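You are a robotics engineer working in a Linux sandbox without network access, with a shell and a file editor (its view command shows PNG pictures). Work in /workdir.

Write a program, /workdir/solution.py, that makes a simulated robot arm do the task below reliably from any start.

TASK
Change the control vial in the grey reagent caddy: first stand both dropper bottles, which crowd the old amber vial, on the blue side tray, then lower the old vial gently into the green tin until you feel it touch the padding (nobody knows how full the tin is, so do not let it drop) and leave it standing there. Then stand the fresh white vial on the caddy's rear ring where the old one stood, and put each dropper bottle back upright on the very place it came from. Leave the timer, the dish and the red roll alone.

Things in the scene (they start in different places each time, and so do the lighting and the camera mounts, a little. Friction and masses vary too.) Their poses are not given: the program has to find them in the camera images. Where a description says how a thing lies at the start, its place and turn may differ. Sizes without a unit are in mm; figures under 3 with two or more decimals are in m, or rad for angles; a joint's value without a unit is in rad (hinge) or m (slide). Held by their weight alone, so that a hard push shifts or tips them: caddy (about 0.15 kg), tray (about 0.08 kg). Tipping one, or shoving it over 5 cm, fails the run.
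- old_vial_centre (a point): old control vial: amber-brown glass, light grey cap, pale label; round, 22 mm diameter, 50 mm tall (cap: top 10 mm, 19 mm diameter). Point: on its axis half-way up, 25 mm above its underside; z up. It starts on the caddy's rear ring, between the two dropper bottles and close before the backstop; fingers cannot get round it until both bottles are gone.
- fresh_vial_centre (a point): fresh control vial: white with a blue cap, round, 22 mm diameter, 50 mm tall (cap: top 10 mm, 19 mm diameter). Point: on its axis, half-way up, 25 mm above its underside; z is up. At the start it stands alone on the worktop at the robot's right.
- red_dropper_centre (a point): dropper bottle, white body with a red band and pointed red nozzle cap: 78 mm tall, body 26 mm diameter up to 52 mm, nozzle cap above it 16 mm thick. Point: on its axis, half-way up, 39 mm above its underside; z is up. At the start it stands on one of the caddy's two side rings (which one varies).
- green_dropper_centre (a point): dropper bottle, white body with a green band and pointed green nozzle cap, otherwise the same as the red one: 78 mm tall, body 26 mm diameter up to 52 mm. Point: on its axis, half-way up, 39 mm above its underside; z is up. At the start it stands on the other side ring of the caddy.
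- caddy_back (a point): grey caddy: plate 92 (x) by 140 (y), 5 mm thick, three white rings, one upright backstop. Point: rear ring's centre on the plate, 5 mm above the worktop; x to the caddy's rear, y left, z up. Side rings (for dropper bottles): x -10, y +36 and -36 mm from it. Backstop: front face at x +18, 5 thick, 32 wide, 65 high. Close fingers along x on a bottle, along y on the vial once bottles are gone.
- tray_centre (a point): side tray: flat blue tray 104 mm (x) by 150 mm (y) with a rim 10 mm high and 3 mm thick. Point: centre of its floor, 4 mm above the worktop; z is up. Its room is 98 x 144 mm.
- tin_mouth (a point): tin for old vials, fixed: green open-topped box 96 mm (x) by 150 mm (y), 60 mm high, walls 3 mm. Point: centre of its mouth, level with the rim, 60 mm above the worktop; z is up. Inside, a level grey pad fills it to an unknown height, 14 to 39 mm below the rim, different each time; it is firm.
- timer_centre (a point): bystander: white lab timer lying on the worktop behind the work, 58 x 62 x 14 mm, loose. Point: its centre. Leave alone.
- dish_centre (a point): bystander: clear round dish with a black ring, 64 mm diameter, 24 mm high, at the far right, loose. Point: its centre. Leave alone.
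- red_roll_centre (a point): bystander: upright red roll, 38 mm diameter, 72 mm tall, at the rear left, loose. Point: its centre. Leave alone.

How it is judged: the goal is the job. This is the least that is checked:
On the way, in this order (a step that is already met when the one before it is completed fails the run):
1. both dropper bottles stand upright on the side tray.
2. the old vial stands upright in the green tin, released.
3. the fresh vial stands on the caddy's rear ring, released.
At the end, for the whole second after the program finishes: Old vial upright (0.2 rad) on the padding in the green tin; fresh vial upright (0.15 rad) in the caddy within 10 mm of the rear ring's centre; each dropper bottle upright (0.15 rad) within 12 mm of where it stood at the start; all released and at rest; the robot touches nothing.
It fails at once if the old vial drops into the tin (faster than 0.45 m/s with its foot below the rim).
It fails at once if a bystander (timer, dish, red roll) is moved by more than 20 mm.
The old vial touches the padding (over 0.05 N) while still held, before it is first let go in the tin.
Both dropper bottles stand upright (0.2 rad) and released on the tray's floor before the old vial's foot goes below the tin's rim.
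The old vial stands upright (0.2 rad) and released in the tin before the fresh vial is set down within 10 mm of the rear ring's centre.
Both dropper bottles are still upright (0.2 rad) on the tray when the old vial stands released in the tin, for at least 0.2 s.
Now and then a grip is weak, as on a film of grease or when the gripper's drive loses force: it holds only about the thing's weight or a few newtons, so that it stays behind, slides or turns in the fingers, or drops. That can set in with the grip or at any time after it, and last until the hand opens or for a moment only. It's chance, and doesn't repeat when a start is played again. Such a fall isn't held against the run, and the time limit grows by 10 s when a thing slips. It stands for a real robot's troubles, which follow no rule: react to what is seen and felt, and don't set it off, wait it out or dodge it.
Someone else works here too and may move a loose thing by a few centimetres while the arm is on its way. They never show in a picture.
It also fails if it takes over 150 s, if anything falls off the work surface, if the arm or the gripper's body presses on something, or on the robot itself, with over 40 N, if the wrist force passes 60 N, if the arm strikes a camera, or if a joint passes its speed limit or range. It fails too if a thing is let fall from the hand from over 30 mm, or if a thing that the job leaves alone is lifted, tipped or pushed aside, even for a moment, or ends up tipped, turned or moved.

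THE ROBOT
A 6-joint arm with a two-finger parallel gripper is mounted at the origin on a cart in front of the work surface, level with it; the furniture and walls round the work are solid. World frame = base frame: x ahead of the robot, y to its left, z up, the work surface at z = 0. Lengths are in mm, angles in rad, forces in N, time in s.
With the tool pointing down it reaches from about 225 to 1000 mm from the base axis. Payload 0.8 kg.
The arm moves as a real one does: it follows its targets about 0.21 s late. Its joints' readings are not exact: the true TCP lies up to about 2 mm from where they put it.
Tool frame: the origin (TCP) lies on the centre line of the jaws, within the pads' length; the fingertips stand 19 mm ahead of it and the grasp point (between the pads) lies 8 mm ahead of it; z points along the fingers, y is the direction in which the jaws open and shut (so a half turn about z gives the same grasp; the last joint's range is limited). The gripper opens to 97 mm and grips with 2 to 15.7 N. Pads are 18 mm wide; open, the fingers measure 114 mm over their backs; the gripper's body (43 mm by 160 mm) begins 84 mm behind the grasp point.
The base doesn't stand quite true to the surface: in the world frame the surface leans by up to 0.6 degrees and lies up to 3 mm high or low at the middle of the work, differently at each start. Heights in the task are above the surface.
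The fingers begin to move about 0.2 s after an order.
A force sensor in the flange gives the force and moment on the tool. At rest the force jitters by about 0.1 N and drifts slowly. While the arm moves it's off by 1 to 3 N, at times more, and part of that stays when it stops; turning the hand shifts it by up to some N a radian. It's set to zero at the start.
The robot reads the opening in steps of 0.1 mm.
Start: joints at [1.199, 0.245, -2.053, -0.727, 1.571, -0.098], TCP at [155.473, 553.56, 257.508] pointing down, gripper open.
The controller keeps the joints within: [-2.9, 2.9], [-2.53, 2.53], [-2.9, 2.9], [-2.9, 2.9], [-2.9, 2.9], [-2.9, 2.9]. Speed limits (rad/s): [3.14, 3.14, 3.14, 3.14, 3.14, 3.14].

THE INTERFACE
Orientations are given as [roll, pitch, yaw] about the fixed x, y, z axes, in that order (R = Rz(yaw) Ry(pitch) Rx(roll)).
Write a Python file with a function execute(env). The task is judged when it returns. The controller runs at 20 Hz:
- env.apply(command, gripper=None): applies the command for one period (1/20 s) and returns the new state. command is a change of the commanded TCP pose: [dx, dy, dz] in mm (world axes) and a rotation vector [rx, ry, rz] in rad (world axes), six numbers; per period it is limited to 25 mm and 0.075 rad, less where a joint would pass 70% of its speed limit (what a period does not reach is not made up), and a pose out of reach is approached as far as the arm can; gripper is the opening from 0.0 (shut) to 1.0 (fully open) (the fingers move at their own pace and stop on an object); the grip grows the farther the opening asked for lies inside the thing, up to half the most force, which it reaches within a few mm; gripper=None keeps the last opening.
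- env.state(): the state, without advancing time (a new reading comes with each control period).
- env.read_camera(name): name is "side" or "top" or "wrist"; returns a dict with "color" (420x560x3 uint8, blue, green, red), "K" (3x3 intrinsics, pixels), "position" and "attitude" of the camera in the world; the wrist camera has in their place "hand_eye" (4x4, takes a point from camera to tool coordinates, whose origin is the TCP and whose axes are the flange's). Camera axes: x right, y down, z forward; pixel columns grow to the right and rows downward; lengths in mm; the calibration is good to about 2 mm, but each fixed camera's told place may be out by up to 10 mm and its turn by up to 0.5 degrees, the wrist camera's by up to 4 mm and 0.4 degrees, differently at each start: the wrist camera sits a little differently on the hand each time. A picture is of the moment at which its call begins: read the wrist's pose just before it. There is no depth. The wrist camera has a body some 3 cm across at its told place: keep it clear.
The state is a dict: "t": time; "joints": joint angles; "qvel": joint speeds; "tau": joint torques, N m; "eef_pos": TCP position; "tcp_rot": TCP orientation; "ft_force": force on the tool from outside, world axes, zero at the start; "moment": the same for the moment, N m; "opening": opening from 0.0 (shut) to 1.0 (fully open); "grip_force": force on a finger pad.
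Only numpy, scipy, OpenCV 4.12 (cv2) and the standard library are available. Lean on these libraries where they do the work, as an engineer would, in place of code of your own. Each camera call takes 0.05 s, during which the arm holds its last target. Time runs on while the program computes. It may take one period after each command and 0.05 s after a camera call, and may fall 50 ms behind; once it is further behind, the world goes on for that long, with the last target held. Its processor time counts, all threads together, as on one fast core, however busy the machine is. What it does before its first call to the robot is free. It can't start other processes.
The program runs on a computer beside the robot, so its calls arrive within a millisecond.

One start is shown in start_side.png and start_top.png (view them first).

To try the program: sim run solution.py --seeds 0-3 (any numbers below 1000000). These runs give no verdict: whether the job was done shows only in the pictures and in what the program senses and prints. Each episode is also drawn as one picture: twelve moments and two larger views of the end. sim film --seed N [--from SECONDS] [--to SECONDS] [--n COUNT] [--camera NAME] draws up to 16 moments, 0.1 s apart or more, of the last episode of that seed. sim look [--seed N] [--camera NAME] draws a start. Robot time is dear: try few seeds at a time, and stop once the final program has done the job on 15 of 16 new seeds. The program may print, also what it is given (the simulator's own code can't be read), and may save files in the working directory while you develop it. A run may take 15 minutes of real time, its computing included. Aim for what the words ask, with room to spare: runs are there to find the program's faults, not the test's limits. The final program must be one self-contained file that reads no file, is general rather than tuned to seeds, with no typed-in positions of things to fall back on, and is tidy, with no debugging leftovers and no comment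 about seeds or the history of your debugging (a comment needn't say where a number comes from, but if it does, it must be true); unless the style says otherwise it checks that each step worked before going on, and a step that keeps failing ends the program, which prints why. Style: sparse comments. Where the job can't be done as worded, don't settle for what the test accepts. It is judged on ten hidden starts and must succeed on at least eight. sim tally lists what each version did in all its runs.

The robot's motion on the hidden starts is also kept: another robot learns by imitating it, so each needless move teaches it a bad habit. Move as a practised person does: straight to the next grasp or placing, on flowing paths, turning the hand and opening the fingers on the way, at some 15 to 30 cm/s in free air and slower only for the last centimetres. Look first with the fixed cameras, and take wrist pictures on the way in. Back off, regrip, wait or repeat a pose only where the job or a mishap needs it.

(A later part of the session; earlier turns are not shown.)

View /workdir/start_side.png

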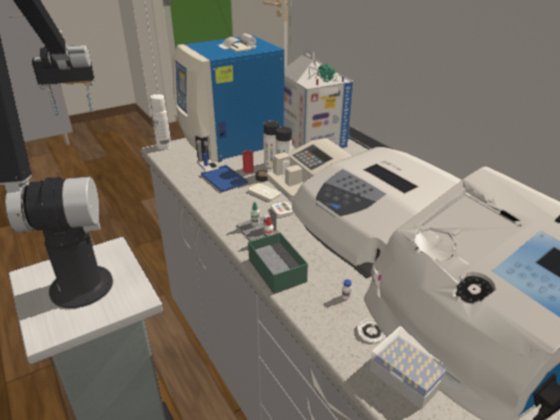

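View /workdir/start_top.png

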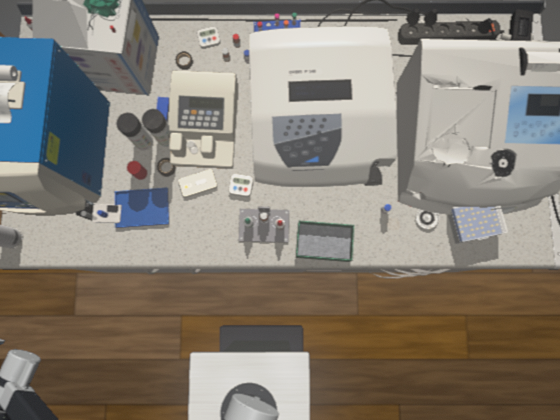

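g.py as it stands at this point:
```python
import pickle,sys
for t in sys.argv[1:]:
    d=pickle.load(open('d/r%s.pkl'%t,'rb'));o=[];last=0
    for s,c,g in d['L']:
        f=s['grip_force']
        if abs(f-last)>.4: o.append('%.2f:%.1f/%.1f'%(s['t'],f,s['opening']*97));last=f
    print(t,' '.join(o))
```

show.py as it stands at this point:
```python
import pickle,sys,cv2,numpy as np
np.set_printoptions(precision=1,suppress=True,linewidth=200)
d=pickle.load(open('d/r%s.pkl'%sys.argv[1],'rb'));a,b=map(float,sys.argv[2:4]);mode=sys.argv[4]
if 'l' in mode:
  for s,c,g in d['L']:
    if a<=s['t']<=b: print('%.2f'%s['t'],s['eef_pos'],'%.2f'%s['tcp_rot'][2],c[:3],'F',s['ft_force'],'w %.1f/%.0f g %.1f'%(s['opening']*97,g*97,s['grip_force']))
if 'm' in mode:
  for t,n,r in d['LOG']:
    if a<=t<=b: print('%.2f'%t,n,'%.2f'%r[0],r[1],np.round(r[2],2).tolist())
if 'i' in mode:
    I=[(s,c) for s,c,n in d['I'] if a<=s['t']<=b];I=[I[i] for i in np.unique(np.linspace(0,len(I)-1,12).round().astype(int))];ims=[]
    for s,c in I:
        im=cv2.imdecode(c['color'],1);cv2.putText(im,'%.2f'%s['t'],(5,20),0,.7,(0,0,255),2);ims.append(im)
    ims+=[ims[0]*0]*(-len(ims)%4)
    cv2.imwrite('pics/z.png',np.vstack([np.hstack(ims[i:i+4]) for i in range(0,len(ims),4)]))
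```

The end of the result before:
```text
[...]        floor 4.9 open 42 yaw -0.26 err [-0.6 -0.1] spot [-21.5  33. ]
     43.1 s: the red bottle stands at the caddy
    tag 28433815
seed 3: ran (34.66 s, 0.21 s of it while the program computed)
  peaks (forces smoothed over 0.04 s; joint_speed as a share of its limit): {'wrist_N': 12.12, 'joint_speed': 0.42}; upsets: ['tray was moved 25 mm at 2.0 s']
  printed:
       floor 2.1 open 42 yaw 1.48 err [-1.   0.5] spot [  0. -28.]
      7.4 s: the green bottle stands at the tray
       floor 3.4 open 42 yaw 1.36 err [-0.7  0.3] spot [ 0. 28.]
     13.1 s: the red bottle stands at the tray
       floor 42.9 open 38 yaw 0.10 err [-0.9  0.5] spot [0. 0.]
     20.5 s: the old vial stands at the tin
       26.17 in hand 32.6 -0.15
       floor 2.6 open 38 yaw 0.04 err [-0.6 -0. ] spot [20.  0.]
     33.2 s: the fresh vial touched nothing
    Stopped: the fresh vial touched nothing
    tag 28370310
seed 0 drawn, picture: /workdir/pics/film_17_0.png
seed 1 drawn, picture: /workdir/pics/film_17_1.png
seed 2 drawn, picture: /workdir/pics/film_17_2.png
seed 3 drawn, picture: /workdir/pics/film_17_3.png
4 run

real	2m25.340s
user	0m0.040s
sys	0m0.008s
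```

```bash
cd /workdir; python3 g.py 28387772 28381485 28433815 28370310; python3 show.py 28370310 22 30 m; python3 show.py 28370310 23.5 33 i
```

View /workdir/pics/z.png

View /workdir/pics/film_17_0.png

```text
28387772 4.53:2.4/25.9 4.58:7.9/25.8 8.08:0.0/29.1 11.23:2.4/25.9 11.28:7.9/25.8 14.93:0.0/29.1 17.88:1.9/21.9 17.93:7.8/21.9 24.43:0.0/25.1 28.53:1.8/21.9 28.58:7.8/21.9 31.58:0.0/25.1 34.43:2.8/25.9 34.48:7.8/25.8 38.23:0.0/29.1 41.38:2.8/25.9 41.43:7.8/25.8 44.93:0.0/29.1
28381485 2.88:3.1/25.9 2.93:7.8/25.9 6.83:0.0/29.1 9.73:2.9/25.9 9.78:7.8/25.8 13.38:0.0/29.1 16.38:1.8/21.9 16.43:7.8/21.9 21.93:0.0/25.1 24.48:2.2/21.9 24.53:7.8/21.9 29.88:0.0/25.1 32.68:2.5/25.9 32.73:7.9/25.8 36.13:0.0/29.1 39.03:2.6/25.9 39.08:7.9/25.8 42.98:0.0/29.1
28433815 3.53:2.5/25.9 3.58:7.8/25.8 7.83:0.0/29.1 10.73:2.6/25.9 10.78:7.8/25.8 14.23:0.0/29.1 16.98:2.1/21.9 17.03:7.8/21.9 20.73:0.0/25.1 25.23:2.0/21.9 25.28:7.8/21.9 27.18:3.7/21.9 27.23:2.4/22.0 27.28:7.9/21.8 29.63:0.0/25.1 32.38:2.9/25.9 32.43:7.8/25.8 35.93:0.0/29.1 38.83:2.9/25.9 38.88:7.8/25.8 42.73:0.0/29.1
28370310 3.17:3.5/25.9 3.22:7.8/25.9 7.07:0.0/29.1 9.57:3.6/25.9 9.62:7.8/25.9 12.77:0.0/29.1 15.92:1.7/21.9 15.97:7.9/21.9 20.12:0.0/25.1 23.12:1.7/21.9 23.17:7.9/21.9 28.72:0.0/25.1 30.52:2.0/21.9 30.57:7.8/21.9 32.37:6.0/21.9 32.42:5.6/21.9
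22.22 fresh vial 0.70 [ 426.4 -462.2   43.6] [0.0, 0.0, 1.0]
23.17 fresh vial 0.66 [ 0.1 -0.  10.1] [0.0, 0.0, 1.0]
23.42 fresh vial 0.65 [ 0.1 -0.  10.1] [0.0, 0.0, 1.0]
23.67 fresh vial 0.61 [ 0.1  0.  10.1] [0.0, 0.0, 1.0]
23.92 fresh vial 0.60 [-0.4 -0.2 10.1] [0.0, 0.0, 1.0]
24.17 fresh vial 0.65 [-0.1 -0.1 10.1] [0.0, 0.0, 1.0]
24.42 fresh vial 0.64 [-0.2 -0.1 10.1] [0.0, 0.0, 1.0]
24.67 fresh vial 0.66 [-0.  -0.1 10.1] [0.0, 0.0, 1.0]
24.92 fresh vial 0.65 [-0.  -0.  10.1] [0.0, 0.0, 1.0]
25.17 fresh vial 0.64 [-0.2 -0.1 10.1] [0.0, 0.0, 1.0]
25.42 fresh vial 0.63 [-0.  -0.1 10.1] [0.0, 0.0, 1.0]
25.67 fresh vial 0.63 [ 0.1 -0.  10.1] [0.0, 0.0, 1.0]
25.92 fresh vial 0.62 [ 0.4 -0.1 10.1] [0.0, 0.0, 1.0]
26.17 fresh vial 0.56 [ 2.1 -0.4 10.1] [0.0, 0.0, 1.0]
26.17 fresh vial 0.55 [ 0.5 -0.2 10.1] [0.0, 0.0, 1.0]
26.17 fresh vial 0.57 [ 1.5 -0.6  9.5] [0.0, 0.0, 1.0]
26.17 fresh vial 0.59 [ 1.3 -0.9  9.9] [-0.15, 0.0, 0.99]
26.17 fresh vial 0.62 [-2.  -0.2  5. ] [-0.15, 0.0, 0.99]
26.17 fresh vial 0.63 [ 1.2 -0.   9.9] [0.15, 0.0, 0.99]
26.17 fresh vial 0.59 [ 3.  -0.2 12.9] [0.15, 0.0, 0.99]
26.17 fresh vial 0.56 [-0.2 -0.6  9. ] [-0.34, 0.0, 0.94]
26.17 fresh vial 0.63 [-3.5 -0.1  3.4] [-0.34, 0.0, 0.94]
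26.17 fresh vial 0.73 [ 0.7 -0.1  9. ] [0.35, 0.0, 0.94]
26.17 fresh vial 0.51 [13.8 -1.7 26.5] [0.35, 0.0, 0.94]
26.17 fresh vial 0.48 [-2.5 -0.5  7.1] [-0.56, 0.0, 0.83]
26.17 fresh vial 0.52 [-5.2 -0.1  1.8] [-0.56, 0.0, 0.83]
26.17 fresh vial 0.67 [-1.  -0.1  7.1] [0.57, 0.0, 0.82]
26.17 fresh vial 0.45 [ -8.7   1.3 -15.2] [0.57, 0.0, 0.82]
26.42 fresh vial 0.56 [-2.  -0.1  5.3] [-0.15, 0.0, 0.99]
26.42 caddy 0.84 [484.7 243.4] 0.05
26.67 fresh vial 0.57 [-2.2 -0.   5.3] [-0.15, 0.0, 0.99]
26.67 caddy 0.76 [484.5 243.4] 0.04
26.92 fresh vial 0.61 [-2.3  0.   5.3] [-0.15, 0.0, 0.99]
26.92 caddy 0.80 [484.3 243.3] 0.04
27.17 fresh vial 0.62 [-2.  -0.1  5.3] [-0.15, 0.0, 0.99]
27.17 caddy 0.74 [484.2 243.2] 0.04
28.52 fresh vial 0.38 [-1.2 -0.1  5.3] [-0.15, 0.0, 0.99]
28.52 fresh vial 0.38 [-1.1  0.   5.3] [-0.15, 0.0, 0.99]
28.52 fresh vial 0.38 [-1.7  0.1  4.5] [-0.15, 0.0, 0.99]
28.52 fresh vial 0.37 [-2.1  0.1  4.9] [-0.29, 0.0, 0.96]
28.52 fresh vial 0.37 [-3.4  0.2  3.4] [-0.29, 0.0, 0.96]
28.52 fresh vial 0.39 [-0.7 -0.2  5.5] [0.0, 0.0, 1.0]
28.52 fresh vial 0.38 [ 0.3 -0.4  6.7] [0.0, 0.0, 1.0]
28.52 fresh vial 0.40 [-3.5  0.2  4. ] [-0.48, 0.0, 0.88]
28.52 fresh vial 0.40 [-5.2  0.3  2. ] [-0.48, 0.0, 0.88]
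28.52 fresh vial 0.42 [-1.4 -0.1  5.2] [0.2, 0.0, 0.98]
28.52 fresh vial 0.37 [ 5.7 -1.  14.2] [0.2, 0.0, 0.98]
28.52 fresh vial 0.45 [-7.3  0.7  2.2] [-0.68, 0.0, 0.73]
28.52 fresh vial 0.45 [-7.6  0.7  1.5] [-0.68, 0.0, 0.73]
28.52 fresh vial 0.54 [-3.   0.   4.2] [0.44, 0.0, 0.9]
28.52 fresh vial 0.32 [19.  -3.1 33.5] [0.44, 0.0, 0.9]
29.07 fresh vial 0.57 [497.3 244.1  49.9] [0.0, 0.0, 1.0]
29.32 caddy 0.64 [484.3 243.1] 0.04
29.32 fresh vial 0.57 [496.4 244.1  49.9] [0.0, 0.0, 1.0]
29.57 caddy 0.73 [484.  243.3] 0.04
29.57 fresh vial 0.64 [495.8 244.1  49.9] [0.0, 0.0, 1.0]
```

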